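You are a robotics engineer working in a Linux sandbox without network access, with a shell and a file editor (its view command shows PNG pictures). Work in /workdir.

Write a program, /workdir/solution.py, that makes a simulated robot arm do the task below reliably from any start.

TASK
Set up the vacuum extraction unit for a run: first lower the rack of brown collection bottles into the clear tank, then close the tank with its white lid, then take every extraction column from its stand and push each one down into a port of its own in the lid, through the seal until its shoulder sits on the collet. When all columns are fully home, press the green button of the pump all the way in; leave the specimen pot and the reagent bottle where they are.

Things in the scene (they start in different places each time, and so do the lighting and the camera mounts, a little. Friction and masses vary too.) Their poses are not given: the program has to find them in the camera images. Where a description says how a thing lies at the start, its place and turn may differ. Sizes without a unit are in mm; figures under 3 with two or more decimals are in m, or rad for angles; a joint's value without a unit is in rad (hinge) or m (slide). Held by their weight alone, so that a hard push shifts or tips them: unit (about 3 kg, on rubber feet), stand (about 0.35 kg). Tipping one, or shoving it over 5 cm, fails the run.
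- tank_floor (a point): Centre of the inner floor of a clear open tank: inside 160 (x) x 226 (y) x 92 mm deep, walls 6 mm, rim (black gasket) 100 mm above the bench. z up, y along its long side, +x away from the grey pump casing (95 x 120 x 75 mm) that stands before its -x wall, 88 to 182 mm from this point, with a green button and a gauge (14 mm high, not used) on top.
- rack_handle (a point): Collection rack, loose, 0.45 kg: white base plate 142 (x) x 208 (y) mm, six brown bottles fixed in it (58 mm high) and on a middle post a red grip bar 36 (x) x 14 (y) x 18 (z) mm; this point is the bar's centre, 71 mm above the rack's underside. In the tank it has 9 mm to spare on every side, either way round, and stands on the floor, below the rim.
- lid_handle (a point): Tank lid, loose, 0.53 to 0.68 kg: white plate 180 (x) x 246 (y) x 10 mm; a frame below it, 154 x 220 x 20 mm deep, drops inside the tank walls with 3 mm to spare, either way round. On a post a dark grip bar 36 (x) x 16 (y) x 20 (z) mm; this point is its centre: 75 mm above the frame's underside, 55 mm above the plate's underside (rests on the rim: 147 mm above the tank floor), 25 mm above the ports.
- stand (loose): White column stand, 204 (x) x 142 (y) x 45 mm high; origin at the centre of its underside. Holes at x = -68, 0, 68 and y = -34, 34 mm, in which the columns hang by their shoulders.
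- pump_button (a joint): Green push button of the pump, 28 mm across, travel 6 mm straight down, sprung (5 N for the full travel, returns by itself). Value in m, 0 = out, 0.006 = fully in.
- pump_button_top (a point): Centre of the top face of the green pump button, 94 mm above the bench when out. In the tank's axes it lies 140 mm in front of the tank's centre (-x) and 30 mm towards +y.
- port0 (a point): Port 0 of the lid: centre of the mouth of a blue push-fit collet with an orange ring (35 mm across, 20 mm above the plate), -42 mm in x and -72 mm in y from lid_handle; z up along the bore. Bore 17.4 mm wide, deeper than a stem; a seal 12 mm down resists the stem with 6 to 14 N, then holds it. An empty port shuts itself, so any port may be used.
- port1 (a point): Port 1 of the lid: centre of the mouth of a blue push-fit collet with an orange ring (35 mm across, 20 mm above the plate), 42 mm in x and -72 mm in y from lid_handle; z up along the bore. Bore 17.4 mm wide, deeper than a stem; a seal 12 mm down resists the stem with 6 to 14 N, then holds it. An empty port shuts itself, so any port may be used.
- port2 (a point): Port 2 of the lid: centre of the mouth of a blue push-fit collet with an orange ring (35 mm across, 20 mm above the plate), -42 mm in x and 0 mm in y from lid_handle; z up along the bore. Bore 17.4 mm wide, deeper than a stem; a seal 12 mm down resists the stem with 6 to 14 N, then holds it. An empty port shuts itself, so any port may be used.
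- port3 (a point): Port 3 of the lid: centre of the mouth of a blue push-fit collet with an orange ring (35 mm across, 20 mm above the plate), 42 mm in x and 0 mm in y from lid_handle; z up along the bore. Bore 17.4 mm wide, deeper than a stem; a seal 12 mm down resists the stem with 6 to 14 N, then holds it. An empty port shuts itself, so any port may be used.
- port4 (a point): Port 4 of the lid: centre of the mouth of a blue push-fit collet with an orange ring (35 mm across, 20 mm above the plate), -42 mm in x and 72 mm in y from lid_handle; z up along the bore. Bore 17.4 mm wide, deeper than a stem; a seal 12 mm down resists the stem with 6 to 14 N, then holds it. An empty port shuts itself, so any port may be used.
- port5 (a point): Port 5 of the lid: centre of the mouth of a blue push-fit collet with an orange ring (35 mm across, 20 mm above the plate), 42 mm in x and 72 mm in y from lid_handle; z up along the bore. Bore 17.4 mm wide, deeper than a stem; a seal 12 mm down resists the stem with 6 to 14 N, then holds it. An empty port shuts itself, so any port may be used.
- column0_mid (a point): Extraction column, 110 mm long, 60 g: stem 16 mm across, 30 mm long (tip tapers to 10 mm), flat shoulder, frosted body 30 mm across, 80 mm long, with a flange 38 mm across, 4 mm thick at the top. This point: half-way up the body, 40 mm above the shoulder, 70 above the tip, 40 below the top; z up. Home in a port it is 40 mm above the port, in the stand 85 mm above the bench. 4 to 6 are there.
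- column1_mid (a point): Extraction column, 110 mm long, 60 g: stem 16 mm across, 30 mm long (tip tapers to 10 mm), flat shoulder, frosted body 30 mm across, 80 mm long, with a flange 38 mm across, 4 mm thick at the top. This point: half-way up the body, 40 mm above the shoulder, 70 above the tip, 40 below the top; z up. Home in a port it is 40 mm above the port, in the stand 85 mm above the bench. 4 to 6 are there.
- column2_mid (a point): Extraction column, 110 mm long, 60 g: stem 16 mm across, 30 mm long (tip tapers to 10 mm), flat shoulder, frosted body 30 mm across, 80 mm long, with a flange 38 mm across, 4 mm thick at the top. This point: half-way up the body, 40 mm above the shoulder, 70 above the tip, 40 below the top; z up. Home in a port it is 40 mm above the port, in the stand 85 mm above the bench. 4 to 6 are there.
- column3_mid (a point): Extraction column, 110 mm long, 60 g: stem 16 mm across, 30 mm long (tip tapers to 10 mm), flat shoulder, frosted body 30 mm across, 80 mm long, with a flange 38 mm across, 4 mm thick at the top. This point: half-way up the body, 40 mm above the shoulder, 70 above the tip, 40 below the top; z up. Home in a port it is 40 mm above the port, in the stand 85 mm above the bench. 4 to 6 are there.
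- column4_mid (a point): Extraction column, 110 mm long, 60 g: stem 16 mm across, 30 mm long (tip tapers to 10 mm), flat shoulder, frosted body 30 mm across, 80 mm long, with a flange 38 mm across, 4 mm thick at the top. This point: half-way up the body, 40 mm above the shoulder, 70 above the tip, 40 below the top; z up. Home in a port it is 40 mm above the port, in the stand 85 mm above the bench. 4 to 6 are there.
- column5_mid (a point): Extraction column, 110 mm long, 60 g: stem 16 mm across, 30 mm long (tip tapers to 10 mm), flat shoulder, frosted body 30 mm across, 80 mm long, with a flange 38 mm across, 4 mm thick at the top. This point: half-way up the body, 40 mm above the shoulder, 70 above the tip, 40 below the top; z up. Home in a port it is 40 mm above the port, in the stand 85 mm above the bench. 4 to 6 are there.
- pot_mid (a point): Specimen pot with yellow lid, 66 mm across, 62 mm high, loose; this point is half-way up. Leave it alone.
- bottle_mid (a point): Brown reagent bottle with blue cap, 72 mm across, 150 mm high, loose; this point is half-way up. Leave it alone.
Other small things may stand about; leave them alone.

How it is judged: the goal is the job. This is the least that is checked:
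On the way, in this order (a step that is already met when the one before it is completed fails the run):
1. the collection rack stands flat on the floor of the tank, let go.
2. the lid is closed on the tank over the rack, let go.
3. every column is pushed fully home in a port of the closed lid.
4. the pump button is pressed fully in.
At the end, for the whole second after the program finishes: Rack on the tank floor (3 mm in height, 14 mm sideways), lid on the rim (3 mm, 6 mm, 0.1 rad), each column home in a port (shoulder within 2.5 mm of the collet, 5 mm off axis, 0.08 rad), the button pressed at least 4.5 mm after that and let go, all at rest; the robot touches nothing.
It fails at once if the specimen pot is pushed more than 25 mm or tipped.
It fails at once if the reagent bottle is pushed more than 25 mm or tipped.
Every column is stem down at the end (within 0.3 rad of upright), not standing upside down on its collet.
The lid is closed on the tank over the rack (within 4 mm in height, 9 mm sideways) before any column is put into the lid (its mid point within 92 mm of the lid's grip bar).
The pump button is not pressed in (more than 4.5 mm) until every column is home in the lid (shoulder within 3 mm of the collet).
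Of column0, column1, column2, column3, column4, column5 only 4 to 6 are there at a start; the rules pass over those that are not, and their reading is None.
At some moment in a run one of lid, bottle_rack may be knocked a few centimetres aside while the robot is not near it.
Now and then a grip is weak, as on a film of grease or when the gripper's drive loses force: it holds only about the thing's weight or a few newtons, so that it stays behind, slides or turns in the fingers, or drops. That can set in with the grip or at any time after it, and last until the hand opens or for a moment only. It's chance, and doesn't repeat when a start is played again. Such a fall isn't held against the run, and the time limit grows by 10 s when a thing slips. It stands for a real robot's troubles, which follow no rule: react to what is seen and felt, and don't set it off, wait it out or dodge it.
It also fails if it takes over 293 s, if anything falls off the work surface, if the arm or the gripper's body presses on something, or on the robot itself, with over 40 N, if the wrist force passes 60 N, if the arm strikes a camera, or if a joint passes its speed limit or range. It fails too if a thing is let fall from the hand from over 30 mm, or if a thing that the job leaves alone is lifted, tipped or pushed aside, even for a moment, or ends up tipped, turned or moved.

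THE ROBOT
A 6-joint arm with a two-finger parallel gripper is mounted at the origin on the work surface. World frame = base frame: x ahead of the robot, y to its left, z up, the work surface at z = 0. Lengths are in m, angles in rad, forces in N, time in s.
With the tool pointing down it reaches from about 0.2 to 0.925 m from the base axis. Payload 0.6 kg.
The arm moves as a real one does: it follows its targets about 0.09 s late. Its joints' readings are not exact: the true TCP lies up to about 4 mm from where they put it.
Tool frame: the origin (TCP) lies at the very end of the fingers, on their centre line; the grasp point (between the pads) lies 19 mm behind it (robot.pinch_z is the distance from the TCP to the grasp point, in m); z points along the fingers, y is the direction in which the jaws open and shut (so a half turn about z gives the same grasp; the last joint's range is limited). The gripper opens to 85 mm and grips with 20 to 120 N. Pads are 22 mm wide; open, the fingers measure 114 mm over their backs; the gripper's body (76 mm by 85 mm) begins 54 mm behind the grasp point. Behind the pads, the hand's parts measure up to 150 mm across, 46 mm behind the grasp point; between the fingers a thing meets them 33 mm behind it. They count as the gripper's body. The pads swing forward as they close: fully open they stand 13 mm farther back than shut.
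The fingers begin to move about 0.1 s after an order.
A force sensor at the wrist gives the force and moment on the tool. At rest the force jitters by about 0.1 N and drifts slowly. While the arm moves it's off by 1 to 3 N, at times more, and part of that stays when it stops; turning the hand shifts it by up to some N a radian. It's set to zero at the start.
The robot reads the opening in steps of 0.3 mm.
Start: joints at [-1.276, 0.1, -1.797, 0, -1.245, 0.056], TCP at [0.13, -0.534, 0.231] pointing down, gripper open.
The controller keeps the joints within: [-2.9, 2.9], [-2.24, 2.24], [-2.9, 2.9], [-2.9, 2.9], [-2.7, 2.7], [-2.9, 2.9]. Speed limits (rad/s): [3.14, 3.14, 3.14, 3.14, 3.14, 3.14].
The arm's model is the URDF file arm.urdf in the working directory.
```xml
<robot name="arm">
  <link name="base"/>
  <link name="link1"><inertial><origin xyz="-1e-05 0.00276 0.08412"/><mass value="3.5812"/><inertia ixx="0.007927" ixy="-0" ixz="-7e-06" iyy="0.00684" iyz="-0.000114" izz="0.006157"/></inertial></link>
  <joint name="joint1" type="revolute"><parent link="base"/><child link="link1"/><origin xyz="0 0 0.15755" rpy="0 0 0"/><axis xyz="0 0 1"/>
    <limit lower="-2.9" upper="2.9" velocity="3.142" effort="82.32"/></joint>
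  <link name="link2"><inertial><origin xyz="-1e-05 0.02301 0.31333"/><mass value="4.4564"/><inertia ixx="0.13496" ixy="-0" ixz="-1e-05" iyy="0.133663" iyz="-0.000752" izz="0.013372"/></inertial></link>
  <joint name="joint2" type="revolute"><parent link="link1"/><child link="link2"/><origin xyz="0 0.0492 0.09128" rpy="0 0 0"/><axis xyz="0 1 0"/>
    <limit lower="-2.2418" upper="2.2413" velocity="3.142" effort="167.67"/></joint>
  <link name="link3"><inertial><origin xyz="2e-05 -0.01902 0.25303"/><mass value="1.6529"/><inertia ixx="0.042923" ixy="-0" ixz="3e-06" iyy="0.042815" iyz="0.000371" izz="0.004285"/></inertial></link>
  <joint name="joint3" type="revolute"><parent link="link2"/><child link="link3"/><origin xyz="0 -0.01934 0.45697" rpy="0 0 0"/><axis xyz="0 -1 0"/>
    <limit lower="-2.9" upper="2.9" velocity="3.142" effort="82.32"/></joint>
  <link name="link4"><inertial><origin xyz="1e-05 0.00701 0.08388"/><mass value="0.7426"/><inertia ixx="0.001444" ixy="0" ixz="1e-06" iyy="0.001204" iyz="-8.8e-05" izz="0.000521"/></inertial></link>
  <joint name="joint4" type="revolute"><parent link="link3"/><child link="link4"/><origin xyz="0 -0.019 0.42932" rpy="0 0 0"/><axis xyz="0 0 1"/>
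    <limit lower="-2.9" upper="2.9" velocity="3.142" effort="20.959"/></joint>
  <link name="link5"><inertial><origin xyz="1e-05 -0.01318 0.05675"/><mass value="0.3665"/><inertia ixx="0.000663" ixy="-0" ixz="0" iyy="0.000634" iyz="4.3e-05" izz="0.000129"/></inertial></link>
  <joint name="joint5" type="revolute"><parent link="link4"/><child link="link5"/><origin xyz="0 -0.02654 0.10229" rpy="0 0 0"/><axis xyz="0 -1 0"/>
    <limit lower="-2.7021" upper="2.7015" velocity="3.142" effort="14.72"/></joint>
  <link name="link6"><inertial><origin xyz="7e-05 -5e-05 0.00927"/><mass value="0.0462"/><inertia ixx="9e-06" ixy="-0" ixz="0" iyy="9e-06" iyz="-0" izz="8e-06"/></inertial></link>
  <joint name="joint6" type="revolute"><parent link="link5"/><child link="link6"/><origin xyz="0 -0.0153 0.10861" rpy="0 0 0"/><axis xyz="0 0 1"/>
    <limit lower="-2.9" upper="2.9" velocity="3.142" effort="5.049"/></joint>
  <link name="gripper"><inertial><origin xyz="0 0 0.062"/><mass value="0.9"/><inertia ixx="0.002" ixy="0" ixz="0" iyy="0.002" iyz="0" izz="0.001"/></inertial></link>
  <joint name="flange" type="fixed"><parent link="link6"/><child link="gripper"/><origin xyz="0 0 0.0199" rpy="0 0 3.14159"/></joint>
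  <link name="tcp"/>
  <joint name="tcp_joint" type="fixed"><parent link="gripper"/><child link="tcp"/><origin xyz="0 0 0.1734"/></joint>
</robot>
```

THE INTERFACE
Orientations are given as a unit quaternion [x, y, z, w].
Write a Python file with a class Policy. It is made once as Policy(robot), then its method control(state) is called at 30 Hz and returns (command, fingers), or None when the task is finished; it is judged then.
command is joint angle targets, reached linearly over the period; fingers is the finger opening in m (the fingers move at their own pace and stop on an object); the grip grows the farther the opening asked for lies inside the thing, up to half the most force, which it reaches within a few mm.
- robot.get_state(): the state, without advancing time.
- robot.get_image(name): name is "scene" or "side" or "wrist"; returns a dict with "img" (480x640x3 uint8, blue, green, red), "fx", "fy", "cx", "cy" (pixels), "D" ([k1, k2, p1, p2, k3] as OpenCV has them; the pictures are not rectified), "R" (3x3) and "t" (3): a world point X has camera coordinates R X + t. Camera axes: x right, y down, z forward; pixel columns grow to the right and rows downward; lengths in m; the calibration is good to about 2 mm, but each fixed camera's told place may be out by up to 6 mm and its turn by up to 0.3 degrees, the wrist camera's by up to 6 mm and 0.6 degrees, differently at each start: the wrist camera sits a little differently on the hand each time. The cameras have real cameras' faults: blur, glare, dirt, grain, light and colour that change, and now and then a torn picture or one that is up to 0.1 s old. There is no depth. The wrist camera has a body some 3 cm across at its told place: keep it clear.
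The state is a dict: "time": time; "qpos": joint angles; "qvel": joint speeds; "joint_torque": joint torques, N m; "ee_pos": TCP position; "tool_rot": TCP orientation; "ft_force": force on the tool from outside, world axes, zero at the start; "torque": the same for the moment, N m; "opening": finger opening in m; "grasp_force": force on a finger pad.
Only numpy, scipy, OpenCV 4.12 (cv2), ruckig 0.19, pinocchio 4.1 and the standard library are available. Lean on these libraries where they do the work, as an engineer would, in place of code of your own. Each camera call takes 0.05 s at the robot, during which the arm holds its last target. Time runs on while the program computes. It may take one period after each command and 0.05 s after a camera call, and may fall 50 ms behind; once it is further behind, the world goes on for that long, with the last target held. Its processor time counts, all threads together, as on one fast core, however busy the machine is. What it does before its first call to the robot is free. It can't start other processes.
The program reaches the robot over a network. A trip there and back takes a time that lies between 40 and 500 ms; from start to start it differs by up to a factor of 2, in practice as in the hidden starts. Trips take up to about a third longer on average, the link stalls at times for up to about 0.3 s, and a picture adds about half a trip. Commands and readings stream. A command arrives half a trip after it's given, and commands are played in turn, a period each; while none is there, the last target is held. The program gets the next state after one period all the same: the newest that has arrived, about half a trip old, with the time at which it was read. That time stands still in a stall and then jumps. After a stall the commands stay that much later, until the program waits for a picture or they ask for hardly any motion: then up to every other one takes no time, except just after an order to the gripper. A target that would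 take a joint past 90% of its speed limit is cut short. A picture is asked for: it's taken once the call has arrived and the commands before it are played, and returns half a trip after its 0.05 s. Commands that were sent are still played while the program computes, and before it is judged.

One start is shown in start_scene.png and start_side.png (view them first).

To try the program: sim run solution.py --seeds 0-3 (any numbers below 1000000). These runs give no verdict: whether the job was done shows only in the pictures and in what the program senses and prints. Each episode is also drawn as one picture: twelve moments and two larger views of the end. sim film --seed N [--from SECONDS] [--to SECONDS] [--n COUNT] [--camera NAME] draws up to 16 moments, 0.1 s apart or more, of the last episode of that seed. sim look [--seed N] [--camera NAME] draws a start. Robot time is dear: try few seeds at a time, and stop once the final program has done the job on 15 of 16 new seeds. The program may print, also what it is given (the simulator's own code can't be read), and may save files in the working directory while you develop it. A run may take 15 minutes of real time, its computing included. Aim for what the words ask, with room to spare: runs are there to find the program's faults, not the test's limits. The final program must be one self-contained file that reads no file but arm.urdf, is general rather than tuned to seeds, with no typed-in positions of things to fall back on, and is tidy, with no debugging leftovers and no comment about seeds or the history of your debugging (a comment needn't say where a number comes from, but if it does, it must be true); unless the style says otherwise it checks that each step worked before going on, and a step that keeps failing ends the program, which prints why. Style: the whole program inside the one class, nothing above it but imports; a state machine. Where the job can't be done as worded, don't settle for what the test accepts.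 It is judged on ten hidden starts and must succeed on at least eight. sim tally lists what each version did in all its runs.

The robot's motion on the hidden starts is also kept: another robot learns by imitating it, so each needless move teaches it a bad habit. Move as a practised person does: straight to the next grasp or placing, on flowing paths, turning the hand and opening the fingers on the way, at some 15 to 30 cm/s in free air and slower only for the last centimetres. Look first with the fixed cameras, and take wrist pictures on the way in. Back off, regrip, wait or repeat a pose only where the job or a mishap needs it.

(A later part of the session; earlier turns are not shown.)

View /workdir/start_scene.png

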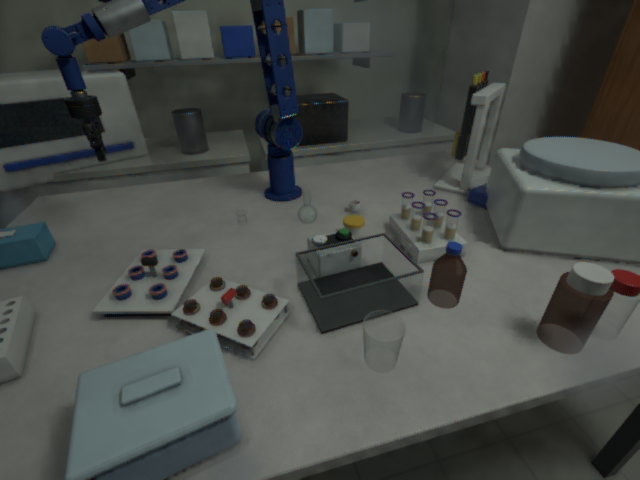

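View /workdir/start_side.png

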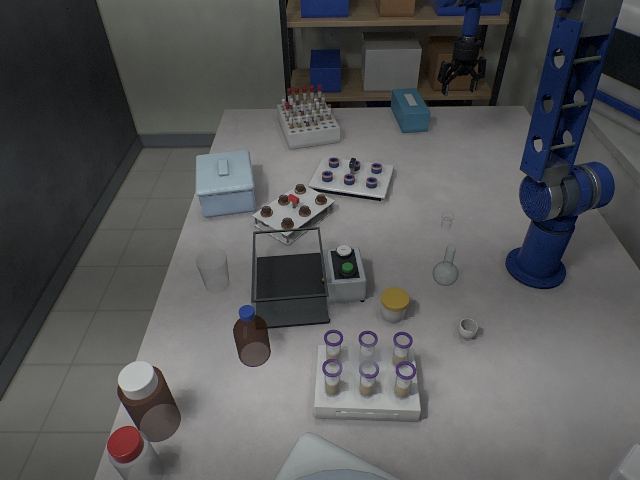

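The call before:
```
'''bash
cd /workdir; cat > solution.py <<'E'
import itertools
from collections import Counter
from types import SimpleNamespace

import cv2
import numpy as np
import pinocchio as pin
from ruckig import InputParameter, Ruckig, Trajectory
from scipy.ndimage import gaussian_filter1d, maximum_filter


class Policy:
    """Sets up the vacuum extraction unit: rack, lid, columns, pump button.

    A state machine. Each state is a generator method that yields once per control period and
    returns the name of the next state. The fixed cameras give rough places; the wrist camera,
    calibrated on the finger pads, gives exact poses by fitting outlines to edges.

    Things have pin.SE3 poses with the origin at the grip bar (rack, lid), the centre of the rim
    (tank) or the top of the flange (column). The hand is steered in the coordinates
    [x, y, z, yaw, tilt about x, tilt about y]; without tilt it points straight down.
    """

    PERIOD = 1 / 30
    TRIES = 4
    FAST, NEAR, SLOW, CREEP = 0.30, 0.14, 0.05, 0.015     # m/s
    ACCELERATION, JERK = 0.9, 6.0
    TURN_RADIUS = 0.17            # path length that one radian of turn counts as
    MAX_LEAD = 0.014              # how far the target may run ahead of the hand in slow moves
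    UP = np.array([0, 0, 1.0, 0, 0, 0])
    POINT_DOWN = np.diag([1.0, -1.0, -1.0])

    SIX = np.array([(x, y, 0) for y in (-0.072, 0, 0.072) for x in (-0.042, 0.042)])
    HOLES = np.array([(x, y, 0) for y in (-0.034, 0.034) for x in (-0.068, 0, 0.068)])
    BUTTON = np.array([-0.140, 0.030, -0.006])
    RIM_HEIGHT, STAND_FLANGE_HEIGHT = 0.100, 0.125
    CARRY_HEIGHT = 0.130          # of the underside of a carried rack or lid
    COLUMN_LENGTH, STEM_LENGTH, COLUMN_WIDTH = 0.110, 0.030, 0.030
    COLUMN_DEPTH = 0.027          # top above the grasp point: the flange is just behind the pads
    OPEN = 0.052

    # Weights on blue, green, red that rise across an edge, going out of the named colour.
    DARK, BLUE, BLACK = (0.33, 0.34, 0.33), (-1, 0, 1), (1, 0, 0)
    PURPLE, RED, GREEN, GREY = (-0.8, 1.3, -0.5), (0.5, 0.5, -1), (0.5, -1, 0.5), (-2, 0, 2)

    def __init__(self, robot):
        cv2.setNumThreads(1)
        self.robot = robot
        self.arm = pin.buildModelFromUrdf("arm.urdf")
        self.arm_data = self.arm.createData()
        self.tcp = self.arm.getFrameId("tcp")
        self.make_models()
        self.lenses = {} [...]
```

```text
0 0.13 [([0., 3., 0.]), ([0., 0., 0.]), ([0., 0., 1.]), ([0., 6., 4.])] 5 [-4.9  2.7 -0.8] True
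1 0.13 [([-3.,  3.,  0.]), ([ 3., -3.,  0.]), ([-0.,  0.,  1.]), ([ 6., -6.,  4.])] 6 [ 1.   3.8 -1.3] True
2 0.14 [([ 0., -3.,  4.]), ([-3.,  3.,  0.]), ([-0.,  0., -1.]), ([0., 6., 0.])] 4 [-0.7  0.6 -3.2] True
3 0.14 [([0., 3., 0.]), ([ 0., -3.,  0.]), ([ 3.,  3., -1.]), ([ 3.,  0., -4.])] 6 [ 0.4 -4.3  0.5] True
4 0.14 [([0., 0., 0.]), ([0., 0., 0.]), ([ 0.,  0., -1.]), ([270., 360.,  20.])] 5 [-0.2  4.2  1.4] True
5 0.14 [([0., 0., 0.]), ([ 0., -3.,  0.]), ([0., 0., 1.]), ([9., 0., 0.])] 4 [-1.  -2.   3.4] True
6 0.15 [([-3., -3.,  0.]), ([0., 0., 4.]), ([ 0.,  0., -1.]), ([6., 3., 0.])] 6 [ 0.8  1.5 -4.5] True
7 0.14 [([ 0.,  0., -0.]), ([0., 0., 0.]), ([-0.,  0., -1.]), ([0., 0., 0.])] 5 [-2.6  0.7 -2.2] True
8 0.14 [([ 0.,  0., -4.]), ([3., 0., 0.]), ([ 0.,  0., -1.]), ([0., 0., 0.])] 6 [ 1.3  0.7 -2. ] True
9 0.14 [([ 0.,  0., -0.]), ([0., 3., 4.]), ([0., 0., 1.]), ([-9.,  6.,  0.])] 4 [-3.1  2.  -1.4] True
10 0.14 [([0., 3., 0.]), ([-0.,  0., -0.]), ([0., 3., 1.]), ([ 0., -6., -4.])] 5 [-4.6  2.8  3. ] True
11 0.13 [([0., 0., 0.]), ([ 3.,  0., -0.]), ([-3., -3., -1.]), ([ 3., -6.,  0.])] 6 [0.6 4.2 2.2] True
12 0.13 [([ 3., -3.,  0.]), ([0., 3., 0.]), ([0., 0., 1.]), ([-9.,  3.,  0.])] 6 [-1.4 -0.5 -4.6] True
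13 0.13 [([ 0., -3., -0.]), ([ 0.,  0., -0.]), ([ 0.,  0., -1.]), ([-3., -6.,  0.])] 5 [ 1.8  1.1 -3.2] True
14 0.14 [([0., 0., 0.]), ([0., 0., 0.]), ([ 3., -3., -1.]), ([0., 0., 0.])] 5 [-6.2  0.4 -4.4] True
15 0.14 [([0., 0., 0.]), ([0., 0., 0.]), ([ 0.,  0., -1.]), ([0., 3., 0.])] 4 [ 0.4  3.  -0.8] True
0 rack ((([ 385.4, -345.9,   69.9]), (66.6), ([-8.7, -4.5])), ((0.94), 292), 0.01, (([ 385.5, -346. ,   69.9]), (66.6), ([-8.5, -4.4]))) ((0.94), 292) 0.11
0 rack ((([ 385.1, -346.1,   69.7]), (66.5), ([-6.8, -4.1])), ((0.87), 247), 0.01, (([ 385.1, -346.1,   69.7]), (-113.5), ([-6.6, -3.9]))) ((0.87), 247) 0.07
0 rack ((([ 384.9, -346.1,   69.7]), (66.5), ([-12. ,  -6.1])), ((0.78), 177), 0.01, (([ 384.9, -346.1,   69.7]), (66.5), ([-11.9,  -6. ]))) ((0.78), 177) 0.08
0 rack ((([ 385.2, -345.7,   70. ]), (66.5), ([-1.8,  5.3])), ((0.85), 264), 0.01, (([ 385.2, -345.7,   70. ]), (66.5), ([-2. ,  5.1]))) ((0.85), 264) 0.06
0 lid ((([ 615.7, -324.7,   73.6]), (-0.2), ([4.3, 3.4])), ((1.0), 288), 0.01, (([ 615.6, -324.7,   73.6]), (-0.2), ([4.2, 3.3]))) ((1.0), 288) 0.07
0 lid ((([ 615.7, -325.1,   74.2]), (-0.3), ([ 2.8, -0.1])), ((0.98), 254), 0.04, (([ 615.7, -325.1,   74.2]), (179.7), ([ 3. , -0.3]))) ((0.98), 255) 0.09
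0 lid ((([ 615.6, -325.2,   74.2]), (179.7), ([ 2.5, -1.3])), ((0.95), 196), 0.04, (([ 615.6, -325.2,   74.2]), (179.7), ([ 2.5, -1.3]))) ((0.95), 196) 0.07
0 lid ((([ 615.8, -324.8,   74.1]), (-0.3), ([ 4.8, -1.4])), ((0.94), 226), 0.01, (([ 615.8, -324.8,   74.1]), (-0.3), ([4.1, 0.5]))) ((1.0), 240) 0.09
0 tank (([652.8, -51.1,  99.1]), (-4.3), ([ 0.1, -0.8])) ((0.84), 205) 0.01
0 tank (([652.8, -51.3,  99.2]), (-4.4), ([ 0.3, -2.1])) ((0.84), 179) 0.01
0 tank (([652.7, -51.4,  99.3]), (-4.4), ([ 0.1, -2.5])) ((0.76), 150) 0.04
0 tank (([652.9, -51.5,  99.1]), (-4.3), ([ 3.6, -0.6])) ((0.99), 207) 0.01
0 stand [462.2 218.8 125.1 529.6 228.4 125.1 385.9 276.9 125.1 452.8 286.1 125.1 520.3 295.6 125.1] ((1.0), 80) 0.02
0 stand [462.2 218.5 125.  529.7 228.1 125.  386.1 276.8 125.  452.9 285.9 125.  520.4 295.4 125. ] ((1.0), 80) 0.02
0 stand [462.4 218.6 125.1 529.8 227.9 125.1 385.6 276.6 125.1 452.9 285.8 125.1 520.4 295.2 125.1] ((1.0), 80) 0.02
0 stand [462.2 218.6 125.4 529.6 227.9 125.4 386.1 276.3 125.4 452.7 286.2 125.4 520.3 295.3 125.4] ((1.0), 80) 0.02
1 rack ((([ 630. , -319.1,   69.2]), (-71.0), ([-1.9, -9.8])), ((0.96), 298), 0.01, (([ 630. , -319.1,   69.2]), (109.0), ([-2. , -9.6]))) ((0.96), 298) 0.06
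1 rack ((([ 629.2, -319.9,   69.5]), (-71.1), ([ 7. , -6.1])), ((0.84), 243), 0.01, (([ 629.2, -319.9,   69.5]), (108.9), ([ 6.9, -6.1]))) ((0.84), 244) 0.06
1 rack ((([ 628.8, -320.2,   69.5]), (-71.1), ([ 9.9, -9. ])), ((0.78), 183), 0.07, (([ 628.6, -320. ,   68.7]), (108.9), ([ -1.7, -17.4]))) ((0.77), 182) 0.13
1 rack ((([ 628.8, -319.6,   69.1]), (-71.0), ([-1.6,  3.3])), ((0.86), 267), 0.01, (([ 628.8, -319.6,   69.1]), (109.0), ([-1.9,  2.6]))) ((0.86), 267) 0.06
1 lid ((([ 398.1, -270.2,   74.3]), (-0.5), ([ 5.7, -2. ])), ((1.0), 287), 0.01, (([ 398.1, -270.2,   74.3]), (179.5), ([ 5.8, -2.1]))) ((1.0), 287) 0.05
1 lid ((([ 397.9, -270.9,   74.8]), (-0.5), ([ 3.3, -2.7])), ((0.97), 238), 0.01, (([ 397.9, -270.9,   74.8]), (-0.5), ([ 3.3, -2.7]))) ((0.97), 238) 0.04
1 lid ((([ 397.7, -271.3,   74.8]), (-0.5), ([ 4.4, -3.6])), ((0.94), 185), 0.01, (([ 397.7, -271.3,   74.8]), (179.5), ([ 4.5, -3.6]))) ((0.94), 185) 0.05
1 lid ((([ 398.1, -271.3,   74.7]), (-0.5), ([ 1.7, -6.5])), ((1.0), 239), 0.01, (([ 398.1, -271.3,   74.6]), (-0.5), ([ 1.5, -5.8]))) ((1.0), 239) 0.06
1 tank (([665.8, -31.6,  98.2]), (4.2), ([ 1.3, -2.3])) ((0.92), 229) 0.01
1 tank (([665.7, -32. ,  98.6]), (4.2), ([-0.1, -2.4])) ((0.91), 196) 0.01
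1 tank (([665.7, -29.9,  94. ]), (4.1), ([-2., -8.])) ((0.69), 140) 0.05
1 tank (([666.1, -32.4,  98.4]), (4.1), ([ 2.1, -0.9])) ((0.88), 190) 0.02
1 stand [422.8 169.5 124.4 488.8 186.7 124.4 554.5 203.8 124.4 405.4 235.  124.4 471.8 252.3 124.4 537.7 269.4 124.4] ((1.0), 80) 0.03
1 stand [423.1 169.3 124.5 489.  186.3 124.5 554.7 203.5 124.5 406.  235.  124.5 472.  251.9 124.5 537.9 269.  124.5] ((1.0), 80) 0.03
1 stand [423.  168.7 125.1 489.5 187.2 125.1 554.6 203.3 125.1 472.1 251.6 125.1 538.  268.7 125.1] ((1.0), 80) 0.03
1 stand [423.1 169.2 124.6 489.3 186.1 124.6 555.1 203.  124.6 405.6 235.3 124.6 472.1 252.1 124.6 538.2 268.9 124.6] ((1.0), 80) 0.03
4 rack ((([ 381. , -294.7,   69.6]), (39.9), ([-7.3, -0.5])), ((0.91), 284), 0.01, None) ((0.37), 62) 0.05
4 rack ((([ 380.5, -295.1,   69.7]), (39.9), ([-2.5,  1. ])), ((0.82), 221), 0.03, (([ 380.5, -295.1,   69.7]), (39.9), ([-2.8,  0.7]))) ((0.81), 220) 0.08
4 rack ((([ 380.1, -295. ,   70.1]), (39.9), ([-8.5, -0.8])), ((0.75), 175), 0.04, None) ((0.27), 61) 0.08
4 rack ((([ 380.4, -294.9,   69.9]), (39.9), ([-1.7,  9.3])), ((0.82), 255), 0.02, None) ((0.04), 10) 0.03
4 lid ((([ 631.8, -334.4,   73.6]), (-5.0), ([3.1, 0.4])), ((1.0), 288), 0.01, (([ 631.8, -334.4,   73.6]), (-5.0), ([3.2, 0.5]))) ((1.0), 288) 0.06
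4 lid ((([ 631.5, -334.6,   74.1]), (-5.0), ([ 2.2, -3.2])), ((0.98), 240), 0.01, (([ 631.5, -334.6,   74.1]), (175.0), ([ 2.2, -3.3]))) ((0.98), 239) 0.05
4 lid ((([ 631.3, -334.6,   74.2]), (-5.0), ([ 1.6, -2.7])), ((0.94), 180), 0.01, (([ 631.3, -334.6,   74.2]), (175.0), ([ 1.8, -2.9]))) ((0.94), 180) 0.04
4 lid ((([ 631.7, -334.5,   74.1]), (-5.0), ([ 4.4, -1. ])), ((0.98), 241), 0.01, (([ 631.7, -334.5,   74.1]), (175.0), ([ 4.5, -1.2]))) ((0.98), 241) 0.06
4 tank (([622.9,  15.4,  99.2]), (0.6), ([ 0.2, -1.2])) ((0.91), 220) 0.01
4 tank (([622.9,  15.3,  99.2]), (0.6), ([-0.5, -3.1])) ((0.91), 192) 0.01
4 tank (([622.8,  15.1,  99.4]), (0.6), ([ 0.1, -3.4])) ((0.81), 158) 0.05
4 tank (([622.6,  15.3,  99.4]), (0.6), ([2.3, 1. ])) ((1.0), 215) 0.01
4 stand [] ((1.0), 215) 0.01
4 stand [] ((1.0), 215) 0.01
4 stand [] ((1.0), 215) 0.01
4 stand [] ((1.0), 215) 0.01
grip [  2.4  -0.5 -48.5] [-10.6 -38.9] ((0.38), 30)
up [  2.1  -0.2 -47.6] [ 22.3 -29.5] ((0.28), 22)
port [  0.3   0.1 -46.3] [  1.3 -33. ] ((0.42), 34)
home [  0.2   0.2 -46.4] [  3.1 -52.6] ((0.39), 31)
grip [  0.   -3.2 -45.4] [1.  9.7] ((0.04), 3)
up [ -0.   0. -46.] [1.7 0.7] ((0.0), 0)
port [ -0.1   6.5 -46.1] [ -2.8 -56.1] ((0.04), 3)
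home [  1.   -0.3 -45.1] [-10.9   1.6] ((0.02), 2)
grip [ -1.1   0.3 -46. ] [-21.2   8.7] ((0.35), 28)
up [  2.3  -0.1 -50.5] [-48.3 -41.2] ((0.28), 22)
port [ -0.7   0.2 -46.4] [-34.3  -3.7] ((0.44), 35)
home [  0.1  -0.  -47.9] [-17.6  -5.9] ((0.38), 30)
grip [  4.4   4.3 -44.9] [-14.  -25.1] ((0.04), 3)
up [  6.    3.5 -44.1] [-10.6 -17.7] ((0.04), 3)
port [  6.    0.5 -40.2] [ -36.3 -168.8] ((0.36), 29)
home [  5.1   1.2 -41.2] [-144.3  -94.9] ((0.16), 13)
```

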